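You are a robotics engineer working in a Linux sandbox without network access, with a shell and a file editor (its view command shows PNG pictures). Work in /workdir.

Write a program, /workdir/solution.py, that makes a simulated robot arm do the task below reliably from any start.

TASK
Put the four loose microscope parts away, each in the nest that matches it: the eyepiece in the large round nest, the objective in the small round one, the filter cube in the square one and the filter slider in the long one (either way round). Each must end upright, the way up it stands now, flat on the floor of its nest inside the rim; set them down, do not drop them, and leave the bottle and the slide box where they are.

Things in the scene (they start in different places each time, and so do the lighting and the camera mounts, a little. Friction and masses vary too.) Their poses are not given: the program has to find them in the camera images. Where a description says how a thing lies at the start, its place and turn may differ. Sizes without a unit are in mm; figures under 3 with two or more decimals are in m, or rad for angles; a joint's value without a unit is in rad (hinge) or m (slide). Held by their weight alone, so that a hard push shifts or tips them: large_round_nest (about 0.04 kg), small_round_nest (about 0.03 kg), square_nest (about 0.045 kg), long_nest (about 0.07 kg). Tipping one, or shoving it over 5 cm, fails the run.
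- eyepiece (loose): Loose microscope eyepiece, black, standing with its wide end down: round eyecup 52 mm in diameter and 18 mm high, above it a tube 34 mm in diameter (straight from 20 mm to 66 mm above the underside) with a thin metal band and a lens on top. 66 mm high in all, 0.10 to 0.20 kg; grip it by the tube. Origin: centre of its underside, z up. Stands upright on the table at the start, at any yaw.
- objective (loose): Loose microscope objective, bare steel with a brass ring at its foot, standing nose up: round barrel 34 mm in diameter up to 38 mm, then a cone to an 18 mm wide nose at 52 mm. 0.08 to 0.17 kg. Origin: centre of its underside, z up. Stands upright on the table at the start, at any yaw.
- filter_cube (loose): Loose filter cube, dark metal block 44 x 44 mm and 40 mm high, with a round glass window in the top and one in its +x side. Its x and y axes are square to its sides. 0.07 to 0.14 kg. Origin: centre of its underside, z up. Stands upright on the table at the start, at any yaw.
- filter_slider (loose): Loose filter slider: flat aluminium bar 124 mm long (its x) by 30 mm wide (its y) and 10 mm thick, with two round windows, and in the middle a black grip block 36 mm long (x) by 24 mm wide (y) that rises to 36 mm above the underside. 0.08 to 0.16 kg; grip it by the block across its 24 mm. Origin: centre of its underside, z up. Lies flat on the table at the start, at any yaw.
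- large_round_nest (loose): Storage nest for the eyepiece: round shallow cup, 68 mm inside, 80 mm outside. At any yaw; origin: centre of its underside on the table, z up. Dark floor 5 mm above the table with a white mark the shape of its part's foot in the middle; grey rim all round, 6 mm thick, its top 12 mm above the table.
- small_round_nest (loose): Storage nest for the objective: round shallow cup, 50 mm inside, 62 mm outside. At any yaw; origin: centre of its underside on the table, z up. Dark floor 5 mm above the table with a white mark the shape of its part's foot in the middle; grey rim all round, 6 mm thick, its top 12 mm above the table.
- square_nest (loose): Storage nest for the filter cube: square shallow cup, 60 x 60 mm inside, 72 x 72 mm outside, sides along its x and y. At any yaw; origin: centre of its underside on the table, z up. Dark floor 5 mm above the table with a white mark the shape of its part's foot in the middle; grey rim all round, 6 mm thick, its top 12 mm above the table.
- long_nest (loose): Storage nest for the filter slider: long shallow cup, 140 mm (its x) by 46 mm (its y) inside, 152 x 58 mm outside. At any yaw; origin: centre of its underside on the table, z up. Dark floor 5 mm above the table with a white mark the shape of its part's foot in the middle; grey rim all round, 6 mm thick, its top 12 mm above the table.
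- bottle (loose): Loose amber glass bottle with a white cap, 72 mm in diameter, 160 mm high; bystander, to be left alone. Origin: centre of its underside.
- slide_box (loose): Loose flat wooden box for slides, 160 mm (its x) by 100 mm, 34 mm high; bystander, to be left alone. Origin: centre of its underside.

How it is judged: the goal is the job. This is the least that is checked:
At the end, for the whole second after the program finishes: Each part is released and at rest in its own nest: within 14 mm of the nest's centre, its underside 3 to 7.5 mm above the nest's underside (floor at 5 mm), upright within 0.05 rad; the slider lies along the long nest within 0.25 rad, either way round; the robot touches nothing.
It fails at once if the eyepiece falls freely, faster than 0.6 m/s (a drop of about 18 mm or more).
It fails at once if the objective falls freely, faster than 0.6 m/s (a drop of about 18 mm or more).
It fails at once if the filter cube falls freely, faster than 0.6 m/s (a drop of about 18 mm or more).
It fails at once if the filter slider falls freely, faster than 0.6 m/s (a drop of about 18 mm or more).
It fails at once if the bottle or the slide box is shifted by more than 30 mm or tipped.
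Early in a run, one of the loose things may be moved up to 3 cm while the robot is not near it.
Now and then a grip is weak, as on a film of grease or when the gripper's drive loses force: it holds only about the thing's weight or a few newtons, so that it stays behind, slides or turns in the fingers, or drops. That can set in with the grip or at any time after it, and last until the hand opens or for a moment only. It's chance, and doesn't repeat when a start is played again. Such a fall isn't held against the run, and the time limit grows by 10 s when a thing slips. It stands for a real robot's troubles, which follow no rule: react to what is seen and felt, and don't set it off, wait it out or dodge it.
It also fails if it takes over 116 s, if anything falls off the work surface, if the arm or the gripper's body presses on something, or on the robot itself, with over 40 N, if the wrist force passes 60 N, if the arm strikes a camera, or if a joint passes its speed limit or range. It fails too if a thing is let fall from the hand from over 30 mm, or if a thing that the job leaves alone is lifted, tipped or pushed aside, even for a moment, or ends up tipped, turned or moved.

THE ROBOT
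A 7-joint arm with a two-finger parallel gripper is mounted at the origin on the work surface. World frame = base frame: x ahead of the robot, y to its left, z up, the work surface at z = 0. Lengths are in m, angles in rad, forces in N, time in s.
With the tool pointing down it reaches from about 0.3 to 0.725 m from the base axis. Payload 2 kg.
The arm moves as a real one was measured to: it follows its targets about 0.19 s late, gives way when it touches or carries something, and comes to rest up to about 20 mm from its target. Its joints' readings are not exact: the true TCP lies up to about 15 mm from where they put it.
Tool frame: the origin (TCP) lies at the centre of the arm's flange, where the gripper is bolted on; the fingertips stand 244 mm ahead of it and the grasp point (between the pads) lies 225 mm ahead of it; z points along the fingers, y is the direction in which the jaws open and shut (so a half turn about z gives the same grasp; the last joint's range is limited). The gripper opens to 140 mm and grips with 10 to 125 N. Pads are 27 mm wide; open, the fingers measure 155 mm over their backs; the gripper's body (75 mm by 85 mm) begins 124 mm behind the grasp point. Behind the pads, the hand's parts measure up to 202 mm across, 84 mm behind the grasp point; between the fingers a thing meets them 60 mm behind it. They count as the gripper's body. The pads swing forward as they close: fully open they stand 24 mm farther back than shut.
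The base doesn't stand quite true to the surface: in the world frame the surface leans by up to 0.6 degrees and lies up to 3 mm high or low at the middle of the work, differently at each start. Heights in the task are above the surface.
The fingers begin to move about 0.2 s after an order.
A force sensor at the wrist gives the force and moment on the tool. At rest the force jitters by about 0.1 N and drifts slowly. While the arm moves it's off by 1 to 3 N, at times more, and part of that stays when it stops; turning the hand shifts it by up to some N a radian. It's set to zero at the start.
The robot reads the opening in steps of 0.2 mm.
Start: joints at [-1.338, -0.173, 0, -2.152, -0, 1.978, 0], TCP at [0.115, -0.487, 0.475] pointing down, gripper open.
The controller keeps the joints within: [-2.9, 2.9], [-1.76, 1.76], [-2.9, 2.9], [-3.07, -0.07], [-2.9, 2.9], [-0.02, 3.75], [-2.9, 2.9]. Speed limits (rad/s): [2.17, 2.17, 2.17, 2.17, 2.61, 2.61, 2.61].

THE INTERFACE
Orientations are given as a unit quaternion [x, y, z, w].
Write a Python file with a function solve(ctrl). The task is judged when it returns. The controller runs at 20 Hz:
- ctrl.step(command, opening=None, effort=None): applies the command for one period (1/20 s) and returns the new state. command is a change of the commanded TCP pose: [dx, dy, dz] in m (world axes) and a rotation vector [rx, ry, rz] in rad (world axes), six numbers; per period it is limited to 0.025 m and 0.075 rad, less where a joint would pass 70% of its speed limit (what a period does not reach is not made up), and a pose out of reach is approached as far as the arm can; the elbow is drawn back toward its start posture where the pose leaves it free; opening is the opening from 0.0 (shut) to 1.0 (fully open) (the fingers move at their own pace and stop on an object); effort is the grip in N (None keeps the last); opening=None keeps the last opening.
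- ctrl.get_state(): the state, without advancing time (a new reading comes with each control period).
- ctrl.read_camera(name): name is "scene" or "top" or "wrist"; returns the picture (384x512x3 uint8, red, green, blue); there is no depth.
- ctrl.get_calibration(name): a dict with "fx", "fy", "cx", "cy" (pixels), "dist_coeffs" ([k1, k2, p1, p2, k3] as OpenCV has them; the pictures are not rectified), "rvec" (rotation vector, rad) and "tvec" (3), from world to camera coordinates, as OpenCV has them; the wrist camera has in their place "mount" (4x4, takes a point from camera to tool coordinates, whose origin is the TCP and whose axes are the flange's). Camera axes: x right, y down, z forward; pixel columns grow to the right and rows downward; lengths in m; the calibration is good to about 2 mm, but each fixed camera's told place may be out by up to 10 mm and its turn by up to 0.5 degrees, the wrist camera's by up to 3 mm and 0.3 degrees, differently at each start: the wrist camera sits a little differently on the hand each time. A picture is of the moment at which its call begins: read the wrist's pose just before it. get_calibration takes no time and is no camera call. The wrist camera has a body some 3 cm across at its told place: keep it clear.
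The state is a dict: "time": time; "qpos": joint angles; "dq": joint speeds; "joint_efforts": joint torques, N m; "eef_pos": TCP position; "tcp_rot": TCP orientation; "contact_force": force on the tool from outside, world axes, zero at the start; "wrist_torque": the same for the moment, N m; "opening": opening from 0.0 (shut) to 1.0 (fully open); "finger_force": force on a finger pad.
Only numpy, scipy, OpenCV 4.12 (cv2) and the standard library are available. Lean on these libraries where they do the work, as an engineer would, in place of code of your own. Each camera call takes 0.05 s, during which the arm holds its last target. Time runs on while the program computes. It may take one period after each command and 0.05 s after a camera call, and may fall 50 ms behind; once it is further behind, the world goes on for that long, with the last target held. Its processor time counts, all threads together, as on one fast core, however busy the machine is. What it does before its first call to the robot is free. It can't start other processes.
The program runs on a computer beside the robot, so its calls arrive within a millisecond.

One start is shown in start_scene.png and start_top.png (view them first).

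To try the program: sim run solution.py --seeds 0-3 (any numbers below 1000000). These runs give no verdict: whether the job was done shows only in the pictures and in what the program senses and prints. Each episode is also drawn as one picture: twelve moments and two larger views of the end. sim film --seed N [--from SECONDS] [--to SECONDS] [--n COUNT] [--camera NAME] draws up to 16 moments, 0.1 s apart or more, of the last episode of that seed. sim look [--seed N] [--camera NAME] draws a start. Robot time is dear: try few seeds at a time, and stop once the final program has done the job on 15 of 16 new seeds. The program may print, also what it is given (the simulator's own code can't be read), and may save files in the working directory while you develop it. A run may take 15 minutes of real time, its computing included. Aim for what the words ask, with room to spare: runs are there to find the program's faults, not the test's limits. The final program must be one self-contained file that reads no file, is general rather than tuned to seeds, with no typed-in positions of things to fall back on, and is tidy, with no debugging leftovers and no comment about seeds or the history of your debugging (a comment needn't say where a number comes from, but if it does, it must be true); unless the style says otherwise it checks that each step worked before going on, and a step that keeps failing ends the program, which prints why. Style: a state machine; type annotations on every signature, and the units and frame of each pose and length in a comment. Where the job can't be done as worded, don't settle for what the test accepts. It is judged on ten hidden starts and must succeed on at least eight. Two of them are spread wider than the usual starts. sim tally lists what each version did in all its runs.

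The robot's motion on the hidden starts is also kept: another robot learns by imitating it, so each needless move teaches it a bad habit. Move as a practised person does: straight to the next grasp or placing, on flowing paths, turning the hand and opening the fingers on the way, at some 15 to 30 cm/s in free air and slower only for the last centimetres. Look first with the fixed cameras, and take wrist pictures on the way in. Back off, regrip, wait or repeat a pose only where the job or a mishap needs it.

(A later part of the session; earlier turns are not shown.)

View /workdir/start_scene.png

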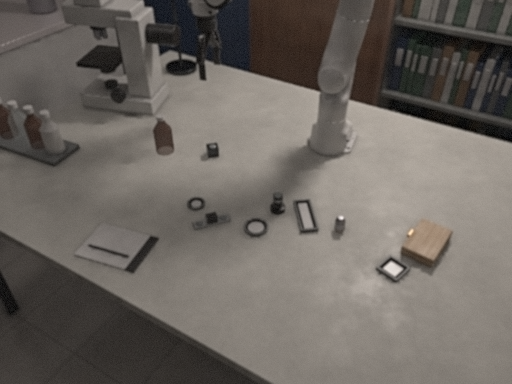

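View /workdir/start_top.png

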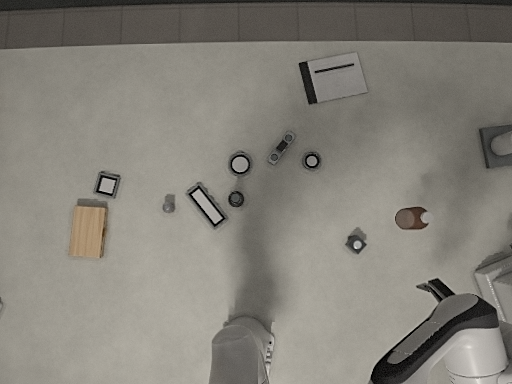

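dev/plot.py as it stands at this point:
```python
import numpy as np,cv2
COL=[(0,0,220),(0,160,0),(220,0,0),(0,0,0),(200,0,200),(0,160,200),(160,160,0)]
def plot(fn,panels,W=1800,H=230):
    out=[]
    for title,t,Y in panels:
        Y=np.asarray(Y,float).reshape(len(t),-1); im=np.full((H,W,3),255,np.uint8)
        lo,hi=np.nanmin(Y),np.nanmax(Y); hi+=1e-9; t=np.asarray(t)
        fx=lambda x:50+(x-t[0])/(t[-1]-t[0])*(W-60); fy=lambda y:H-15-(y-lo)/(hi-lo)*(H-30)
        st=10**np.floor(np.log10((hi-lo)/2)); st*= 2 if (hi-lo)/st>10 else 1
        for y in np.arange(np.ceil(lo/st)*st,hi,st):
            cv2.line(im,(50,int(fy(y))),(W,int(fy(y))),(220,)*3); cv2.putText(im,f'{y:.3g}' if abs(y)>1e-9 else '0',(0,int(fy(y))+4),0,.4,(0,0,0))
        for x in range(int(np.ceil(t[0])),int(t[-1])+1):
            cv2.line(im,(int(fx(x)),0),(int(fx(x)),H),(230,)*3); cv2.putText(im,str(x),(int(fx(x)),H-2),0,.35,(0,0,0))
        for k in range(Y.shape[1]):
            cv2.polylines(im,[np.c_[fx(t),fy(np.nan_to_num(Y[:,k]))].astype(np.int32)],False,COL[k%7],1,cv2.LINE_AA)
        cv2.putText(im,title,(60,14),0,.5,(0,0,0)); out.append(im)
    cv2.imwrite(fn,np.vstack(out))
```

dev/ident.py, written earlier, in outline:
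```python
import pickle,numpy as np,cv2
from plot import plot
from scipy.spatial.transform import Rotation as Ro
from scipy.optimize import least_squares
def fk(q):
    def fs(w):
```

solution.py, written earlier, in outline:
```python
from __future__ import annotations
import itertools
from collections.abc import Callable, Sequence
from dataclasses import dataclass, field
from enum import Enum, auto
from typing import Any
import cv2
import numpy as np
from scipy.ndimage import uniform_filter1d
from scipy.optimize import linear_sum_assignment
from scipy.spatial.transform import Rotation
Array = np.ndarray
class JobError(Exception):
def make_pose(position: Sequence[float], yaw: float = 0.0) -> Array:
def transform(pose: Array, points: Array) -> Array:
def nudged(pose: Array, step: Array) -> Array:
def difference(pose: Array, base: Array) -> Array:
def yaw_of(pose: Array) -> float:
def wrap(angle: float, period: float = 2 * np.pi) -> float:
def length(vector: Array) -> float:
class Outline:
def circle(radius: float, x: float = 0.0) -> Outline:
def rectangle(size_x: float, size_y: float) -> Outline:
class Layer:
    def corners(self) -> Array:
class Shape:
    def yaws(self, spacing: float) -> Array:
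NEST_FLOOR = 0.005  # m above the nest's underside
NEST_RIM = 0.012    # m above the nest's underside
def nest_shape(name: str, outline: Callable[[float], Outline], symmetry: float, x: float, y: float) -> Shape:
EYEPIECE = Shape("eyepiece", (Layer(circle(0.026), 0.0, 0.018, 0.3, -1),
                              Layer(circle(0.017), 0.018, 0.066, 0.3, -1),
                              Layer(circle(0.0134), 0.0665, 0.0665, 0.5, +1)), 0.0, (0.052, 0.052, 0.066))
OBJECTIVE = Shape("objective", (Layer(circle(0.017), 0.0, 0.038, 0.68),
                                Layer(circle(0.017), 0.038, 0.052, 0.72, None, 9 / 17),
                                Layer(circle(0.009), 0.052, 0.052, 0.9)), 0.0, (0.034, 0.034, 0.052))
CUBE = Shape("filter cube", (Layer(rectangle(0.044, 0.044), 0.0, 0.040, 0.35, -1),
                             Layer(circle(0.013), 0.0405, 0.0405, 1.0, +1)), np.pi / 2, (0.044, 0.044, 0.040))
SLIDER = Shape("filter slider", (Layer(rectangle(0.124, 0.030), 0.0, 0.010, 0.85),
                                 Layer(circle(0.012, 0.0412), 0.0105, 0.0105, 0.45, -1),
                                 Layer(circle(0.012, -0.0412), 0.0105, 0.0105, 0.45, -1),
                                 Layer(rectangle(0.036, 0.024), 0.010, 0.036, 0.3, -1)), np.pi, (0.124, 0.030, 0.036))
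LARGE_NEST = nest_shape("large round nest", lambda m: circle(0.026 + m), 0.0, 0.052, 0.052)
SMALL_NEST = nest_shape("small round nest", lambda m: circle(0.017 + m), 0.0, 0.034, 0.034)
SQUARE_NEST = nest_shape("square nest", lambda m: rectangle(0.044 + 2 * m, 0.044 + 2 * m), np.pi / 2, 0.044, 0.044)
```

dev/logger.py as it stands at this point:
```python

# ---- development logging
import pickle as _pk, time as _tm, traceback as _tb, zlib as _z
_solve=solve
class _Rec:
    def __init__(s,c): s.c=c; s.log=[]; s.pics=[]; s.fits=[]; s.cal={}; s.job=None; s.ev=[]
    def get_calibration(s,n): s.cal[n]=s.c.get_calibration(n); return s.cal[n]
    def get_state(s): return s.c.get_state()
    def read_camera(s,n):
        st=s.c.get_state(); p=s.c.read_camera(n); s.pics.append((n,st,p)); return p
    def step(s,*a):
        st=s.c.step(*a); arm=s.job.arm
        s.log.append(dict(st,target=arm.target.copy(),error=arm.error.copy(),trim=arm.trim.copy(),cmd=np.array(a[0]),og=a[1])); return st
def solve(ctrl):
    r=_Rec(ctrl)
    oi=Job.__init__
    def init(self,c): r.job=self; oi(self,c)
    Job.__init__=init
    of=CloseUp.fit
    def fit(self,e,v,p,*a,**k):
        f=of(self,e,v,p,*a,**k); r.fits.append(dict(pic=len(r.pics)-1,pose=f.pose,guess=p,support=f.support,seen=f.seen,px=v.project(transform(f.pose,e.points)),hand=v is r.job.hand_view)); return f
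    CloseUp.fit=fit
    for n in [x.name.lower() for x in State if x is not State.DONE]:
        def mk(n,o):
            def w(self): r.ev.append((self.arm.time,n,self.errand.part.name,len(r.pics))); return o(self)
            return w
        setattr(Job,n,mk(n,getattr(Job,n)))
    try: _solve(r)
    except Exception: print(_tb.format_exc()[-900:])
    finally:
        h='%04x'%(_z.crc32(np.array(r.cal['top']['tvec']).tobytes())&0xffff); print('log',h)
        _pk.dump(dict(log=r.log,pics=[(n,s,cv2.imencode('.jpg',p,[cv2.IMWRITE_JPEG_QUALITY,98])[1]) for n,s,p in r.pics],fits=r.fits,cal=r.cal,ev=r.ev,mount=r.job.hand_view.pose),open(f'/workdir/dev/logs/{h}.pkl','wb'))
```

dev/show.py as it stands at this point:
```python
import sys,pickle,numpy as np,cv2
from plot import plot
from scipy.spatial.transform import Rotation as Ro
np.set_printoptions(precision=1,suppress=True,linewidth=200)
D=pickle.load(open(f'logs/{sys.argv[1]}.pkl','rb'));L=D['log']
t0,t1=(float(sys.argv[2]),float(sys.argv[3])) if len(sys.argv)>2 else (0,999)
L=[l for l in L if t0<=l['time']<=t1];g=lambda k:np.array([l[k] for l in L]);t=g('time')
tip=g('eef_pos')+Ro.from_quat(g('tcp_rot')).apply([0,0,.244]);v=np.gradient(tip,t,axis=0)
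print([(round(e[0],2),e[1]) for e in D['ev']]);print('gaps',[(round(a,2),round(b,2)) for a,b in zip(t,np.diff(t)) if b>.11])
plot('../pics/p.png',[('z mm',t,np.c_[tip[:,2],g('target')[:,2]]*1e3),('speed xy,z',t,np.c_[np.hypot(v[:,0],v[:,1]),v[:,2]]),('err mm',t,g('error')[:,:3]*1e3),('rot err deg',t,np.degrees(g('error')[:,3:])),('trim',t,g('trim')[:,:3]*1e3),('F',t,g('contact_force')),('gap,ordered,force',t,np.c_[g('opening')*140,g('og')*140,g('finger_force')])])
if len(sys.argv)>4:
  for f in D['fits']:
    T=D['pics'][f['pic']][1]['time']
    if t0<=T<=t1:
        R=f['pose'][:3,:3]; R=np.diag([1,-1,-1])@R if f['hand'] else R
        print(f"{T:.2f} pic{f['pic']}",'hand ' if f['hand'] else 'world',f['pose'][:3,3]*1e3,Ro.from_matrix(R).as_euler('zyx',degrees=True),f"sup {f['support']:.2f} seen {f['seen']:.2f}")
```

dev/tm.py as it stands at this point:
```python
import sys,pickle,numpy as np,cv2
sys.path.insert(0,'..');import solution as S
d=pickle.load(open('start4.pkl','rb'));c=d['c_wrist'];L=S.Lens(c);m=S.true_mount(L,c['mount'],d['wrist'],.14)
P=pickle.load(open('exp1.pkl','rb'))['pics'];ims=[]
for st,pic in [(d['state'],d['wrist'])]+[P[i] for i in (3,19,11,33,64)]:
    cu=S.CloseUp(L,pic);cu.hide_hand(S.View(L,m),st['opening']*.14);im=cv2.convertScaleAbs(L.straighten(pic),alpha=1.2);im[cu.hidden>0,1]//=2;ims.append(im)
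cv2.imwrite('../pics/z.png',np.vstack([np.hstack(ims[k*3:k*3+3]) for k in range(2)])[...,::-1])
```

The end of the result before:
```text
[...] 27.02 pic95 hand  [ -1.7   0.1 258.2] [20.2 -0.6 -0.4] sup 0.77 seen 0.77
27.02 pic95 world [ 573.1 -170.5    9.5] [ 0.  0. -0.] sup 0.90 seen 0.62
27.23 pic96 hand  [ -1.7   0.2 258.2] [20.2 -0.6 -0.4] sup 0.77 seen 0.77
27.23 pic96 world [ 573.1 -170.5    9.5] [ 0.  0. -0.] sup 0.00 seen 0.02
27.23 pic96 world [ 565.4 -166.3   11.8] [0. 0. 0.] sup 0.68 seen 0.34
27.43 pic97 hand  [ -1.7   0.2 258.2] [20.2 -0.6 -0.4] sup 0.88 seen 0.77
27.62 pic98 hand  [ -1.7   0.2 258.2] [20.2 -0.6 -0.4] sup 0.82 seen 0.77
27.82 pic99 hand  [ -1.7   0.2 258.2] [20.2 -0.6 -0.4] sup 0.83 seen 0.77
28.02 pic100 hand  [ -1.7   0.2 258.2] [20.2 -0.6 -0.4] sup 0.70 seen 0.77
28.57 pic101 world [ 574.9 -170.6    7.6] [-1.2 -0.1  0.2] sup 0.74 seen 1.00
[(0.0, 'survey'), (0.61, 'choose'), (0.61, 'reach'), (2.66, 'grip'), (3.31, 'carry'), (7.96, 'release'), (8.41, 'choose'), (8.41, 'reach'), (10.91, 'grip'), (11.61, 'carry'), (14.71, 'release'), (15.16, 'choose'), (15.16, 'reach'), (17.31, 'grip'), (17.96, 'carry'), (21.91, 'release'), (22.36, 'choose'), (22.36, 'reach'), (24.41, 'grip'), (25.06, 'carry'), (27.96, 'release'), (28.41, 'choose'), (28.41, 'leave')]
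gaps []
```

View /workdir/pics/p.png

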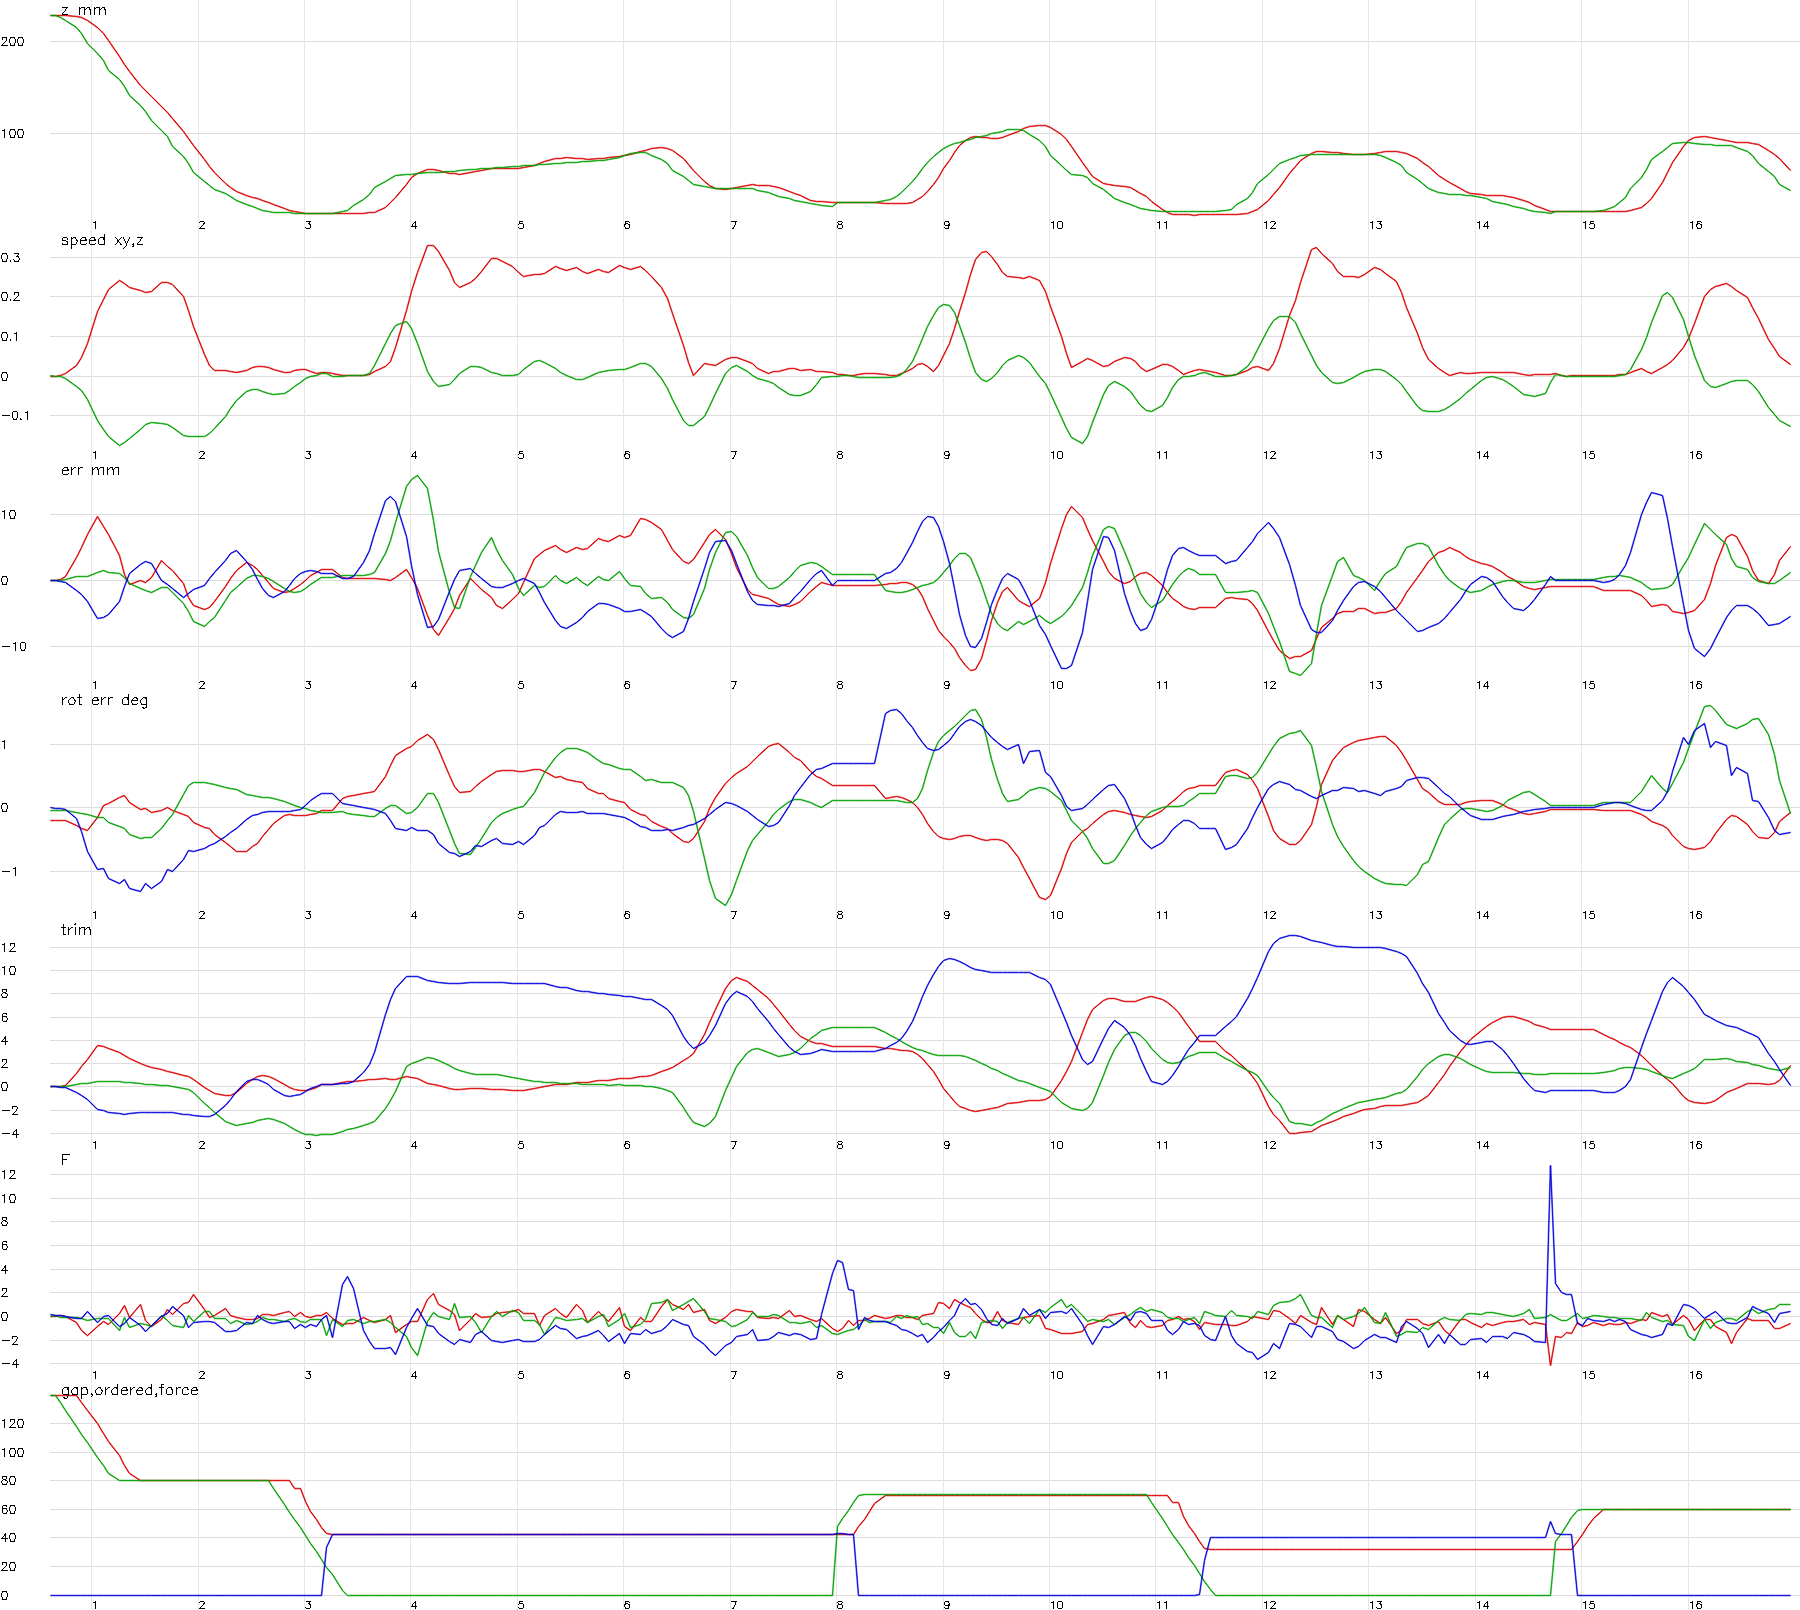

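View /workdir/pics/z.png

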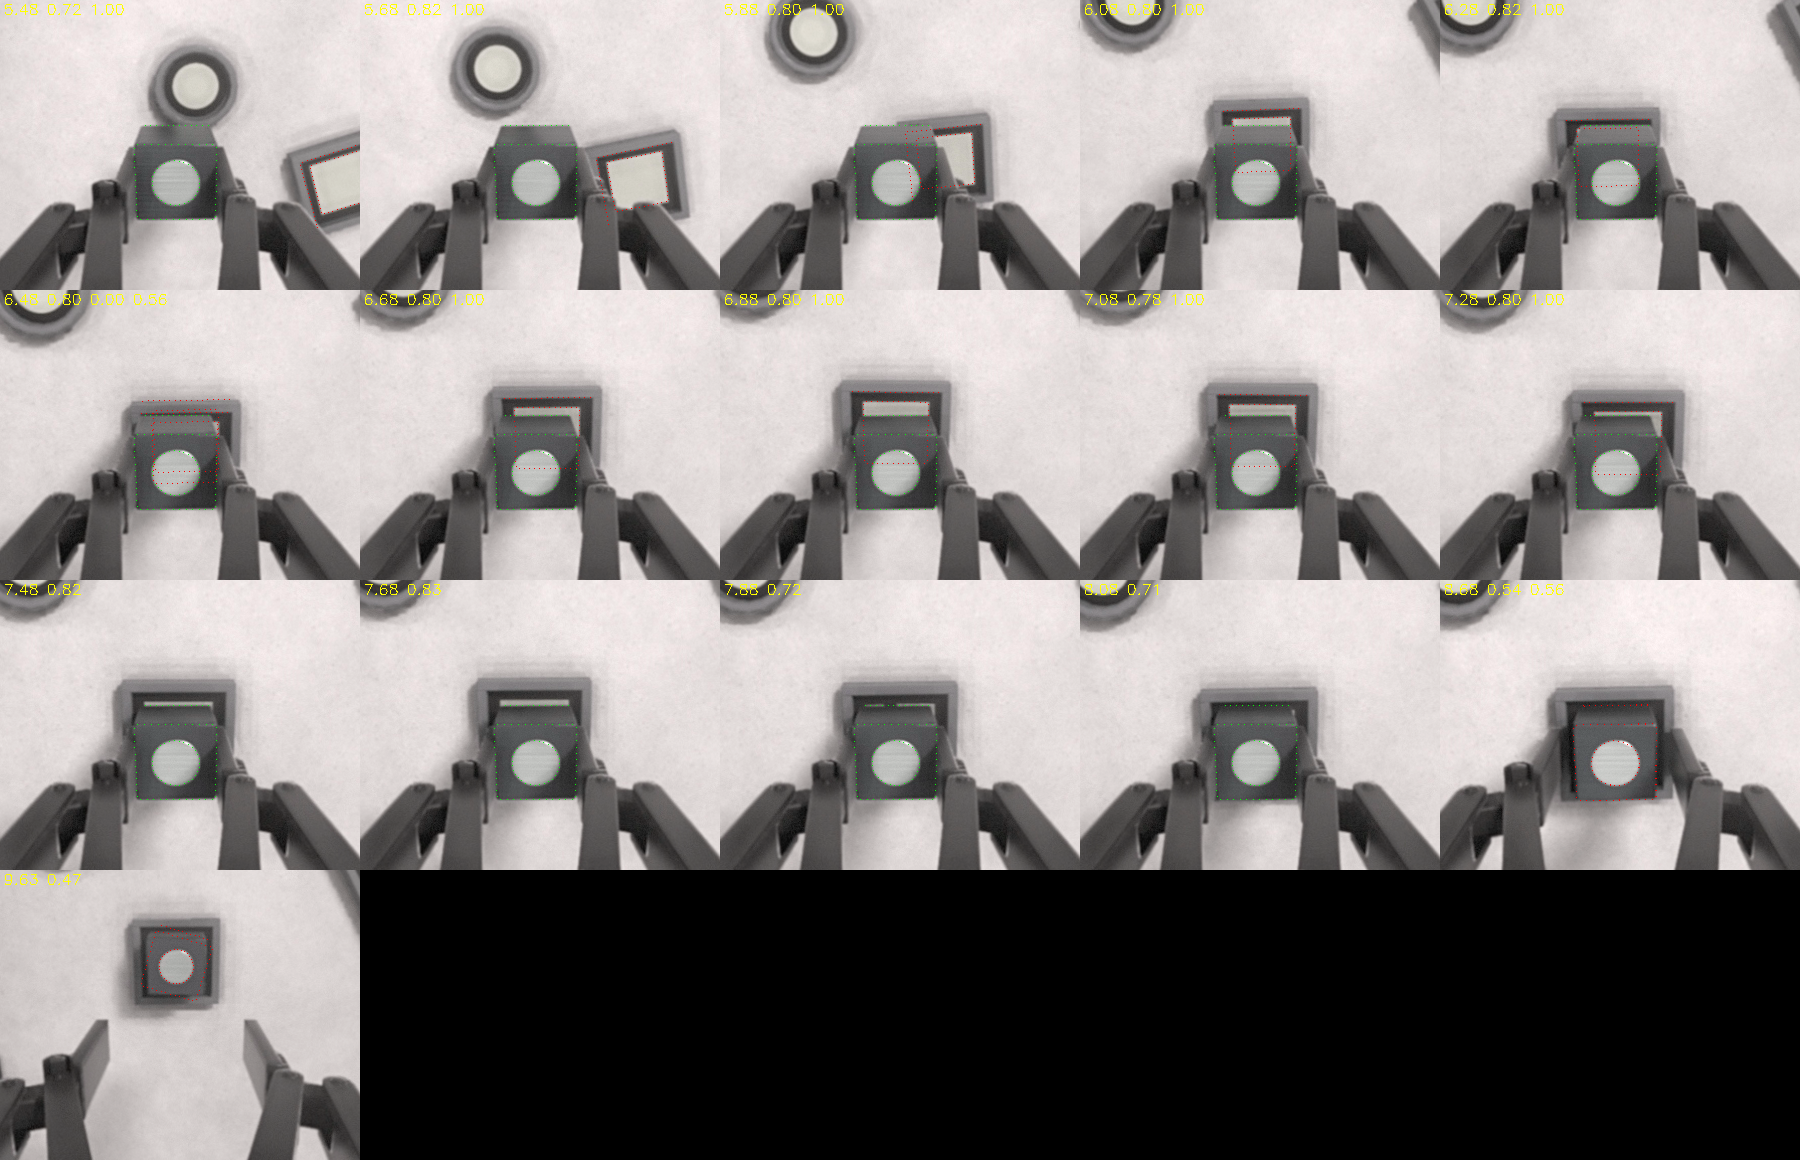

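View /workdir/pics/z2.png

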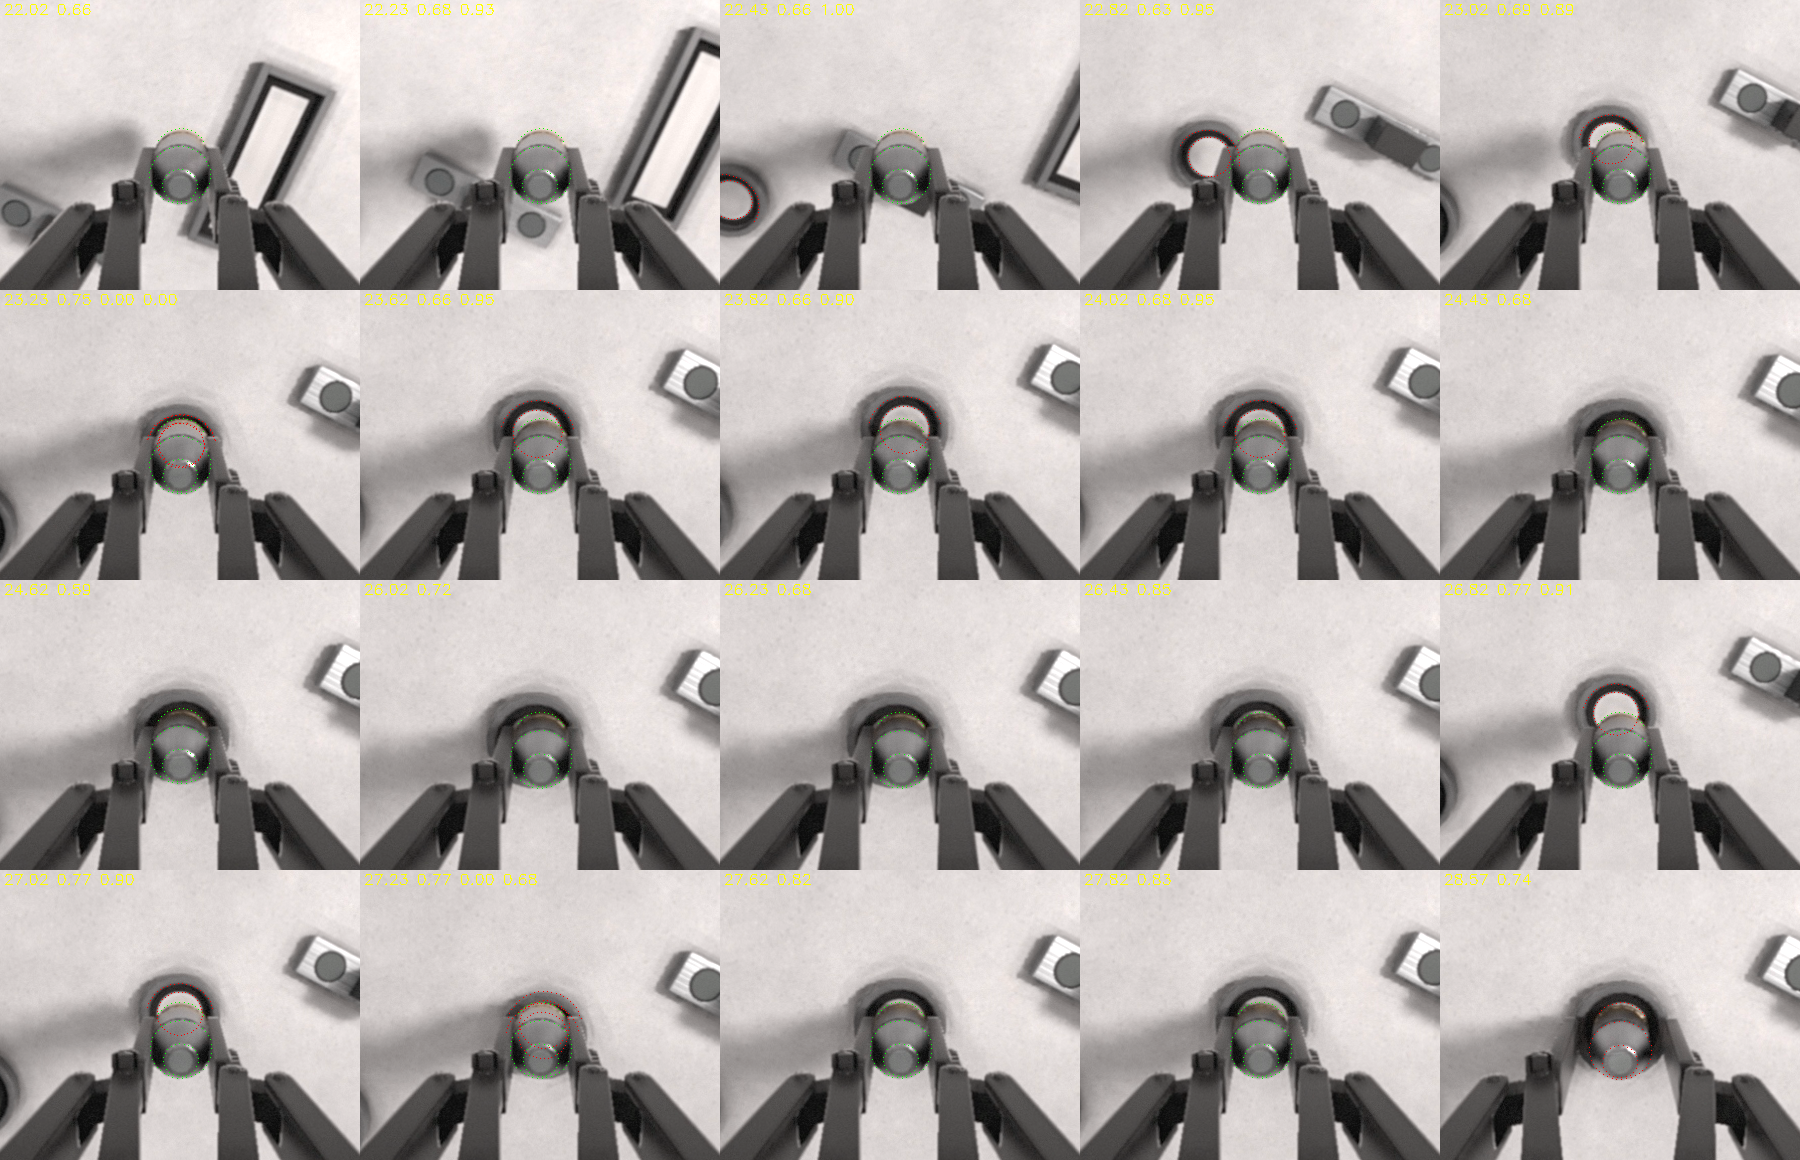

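```bash
cd /workdir/dev; cat > id2.py <<'E'
import pickle,numpy as np,sys
from plot import plot
from ident import fk
from scipy.spatial.transform import Rotation as Ro
def load(h):
    D=pickle.load(open(f'logs/{h}.pkl','rb'));L=D['log'];g=lambda k:np.array([l[k] for l in L])
    s0=D['pics'][0][1];cp=s0['eef_pos'].copy();cr=Ro.from_quat(s0['tcp_rot']);qc=s0['qpos'].copy();q0=np.array([-1.338,-.173,0,-2.152,0,1.978,0]);Q=[];CP=[];CR=[]
    for l in L:
        cp=cp+l['cmd'][:3];cr=Ro.from_rotvec(l['cmd'][3:])*cr;CP.append(cp);CR.append(cr.as_quat())
        qc=l['qpos'].copy()
        for _ in range(3):
            T,J=fk(qc);qc=qc+np.linalg.pinv(J)@np.r_[cp-T[:3,3],(cr*Ro.from_matrix(T[:3,:3]).inv()).as_rotvec()]
        Q.append(qc)
    return dict(t=g('time'),q=g('qpos'),dq=g('dq'),qc=np.array(Q),tau=g('joint_efforts'),cp=np.array(CP),cr=np.array(CR),p=g('eef_pos'),r=g('tcp_rot'),F=g('contact_force'))
if __name__=='__main__':
    d=load('4e53');n=330
    plot('../pics/p.png',[(f'j{j+1}: qc-q, .2dq (mrad)',d['t'][:n],np.clip(np.c_[(d['qc']-d['q'])[:n,j],.2*d['dq'][:n,j]]*1e3,-70,70)) for j in range(7)])
E
python3 id2.py
python3 - <<'E'
import sys,pickle,numpy as np,cv2
sys.path.insert(0,'..');import solution as S
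ims=[]
for h,ts in (('097e',(19.3,19.7,20.62,21.6,25.12,28.57)),('4e53',(10.1,10.5,12.2,15.1))):
    D=pickle.load(open(f'logs/{h}.pkl','rb'));L=S.Lens(D['cal']['wrist'])
    for t in ts:
        i=min((i for i,p in enumerate(D['pics']) if p[0]=='wrist'),key=lambda i:abs(D['pics'][i][1]['time']-t))
        fs=[f for f in D['fits'] if f['pic']==i]
        if not fs: continue
        px=fs[0]['px'];n=96;k=5;o=np.round(px.mean(0)).astype(int)-n//2
        z=cv2.resize(cv2.convertScaleAbs(cv2.getRectSubPix(L.straighten(cv2.imdecode(D['pics'][i][2],1)),(n,n),tuple(o+(n-1)/2)),alpha=1.4),None,fx=k,fy=k,interpolation=cv2.INTER_CUBIC)
        for u in px: cv2.circle(z,tuple(np.round((u-o)*k+2).astype(int)),1,(255,0,0),-1)
        cv2.putText(z,f"{fs[0]['support']:.2f} {fs[0]['pose'][2,3]*1e3:.1f}",(3,14),0,.5,(255,255,0));ims.append(z)
while len(ims)%4: ims.append(ims[0]*0)
cv2.imwrite('../pics/z.png',np.vstack([np.hstack(ims[k:k+4]) for k in range(0,len(ims),4)])[...,::-1])
E
```

View /workdir/pics/p.png

View /workdir/pics/z.png

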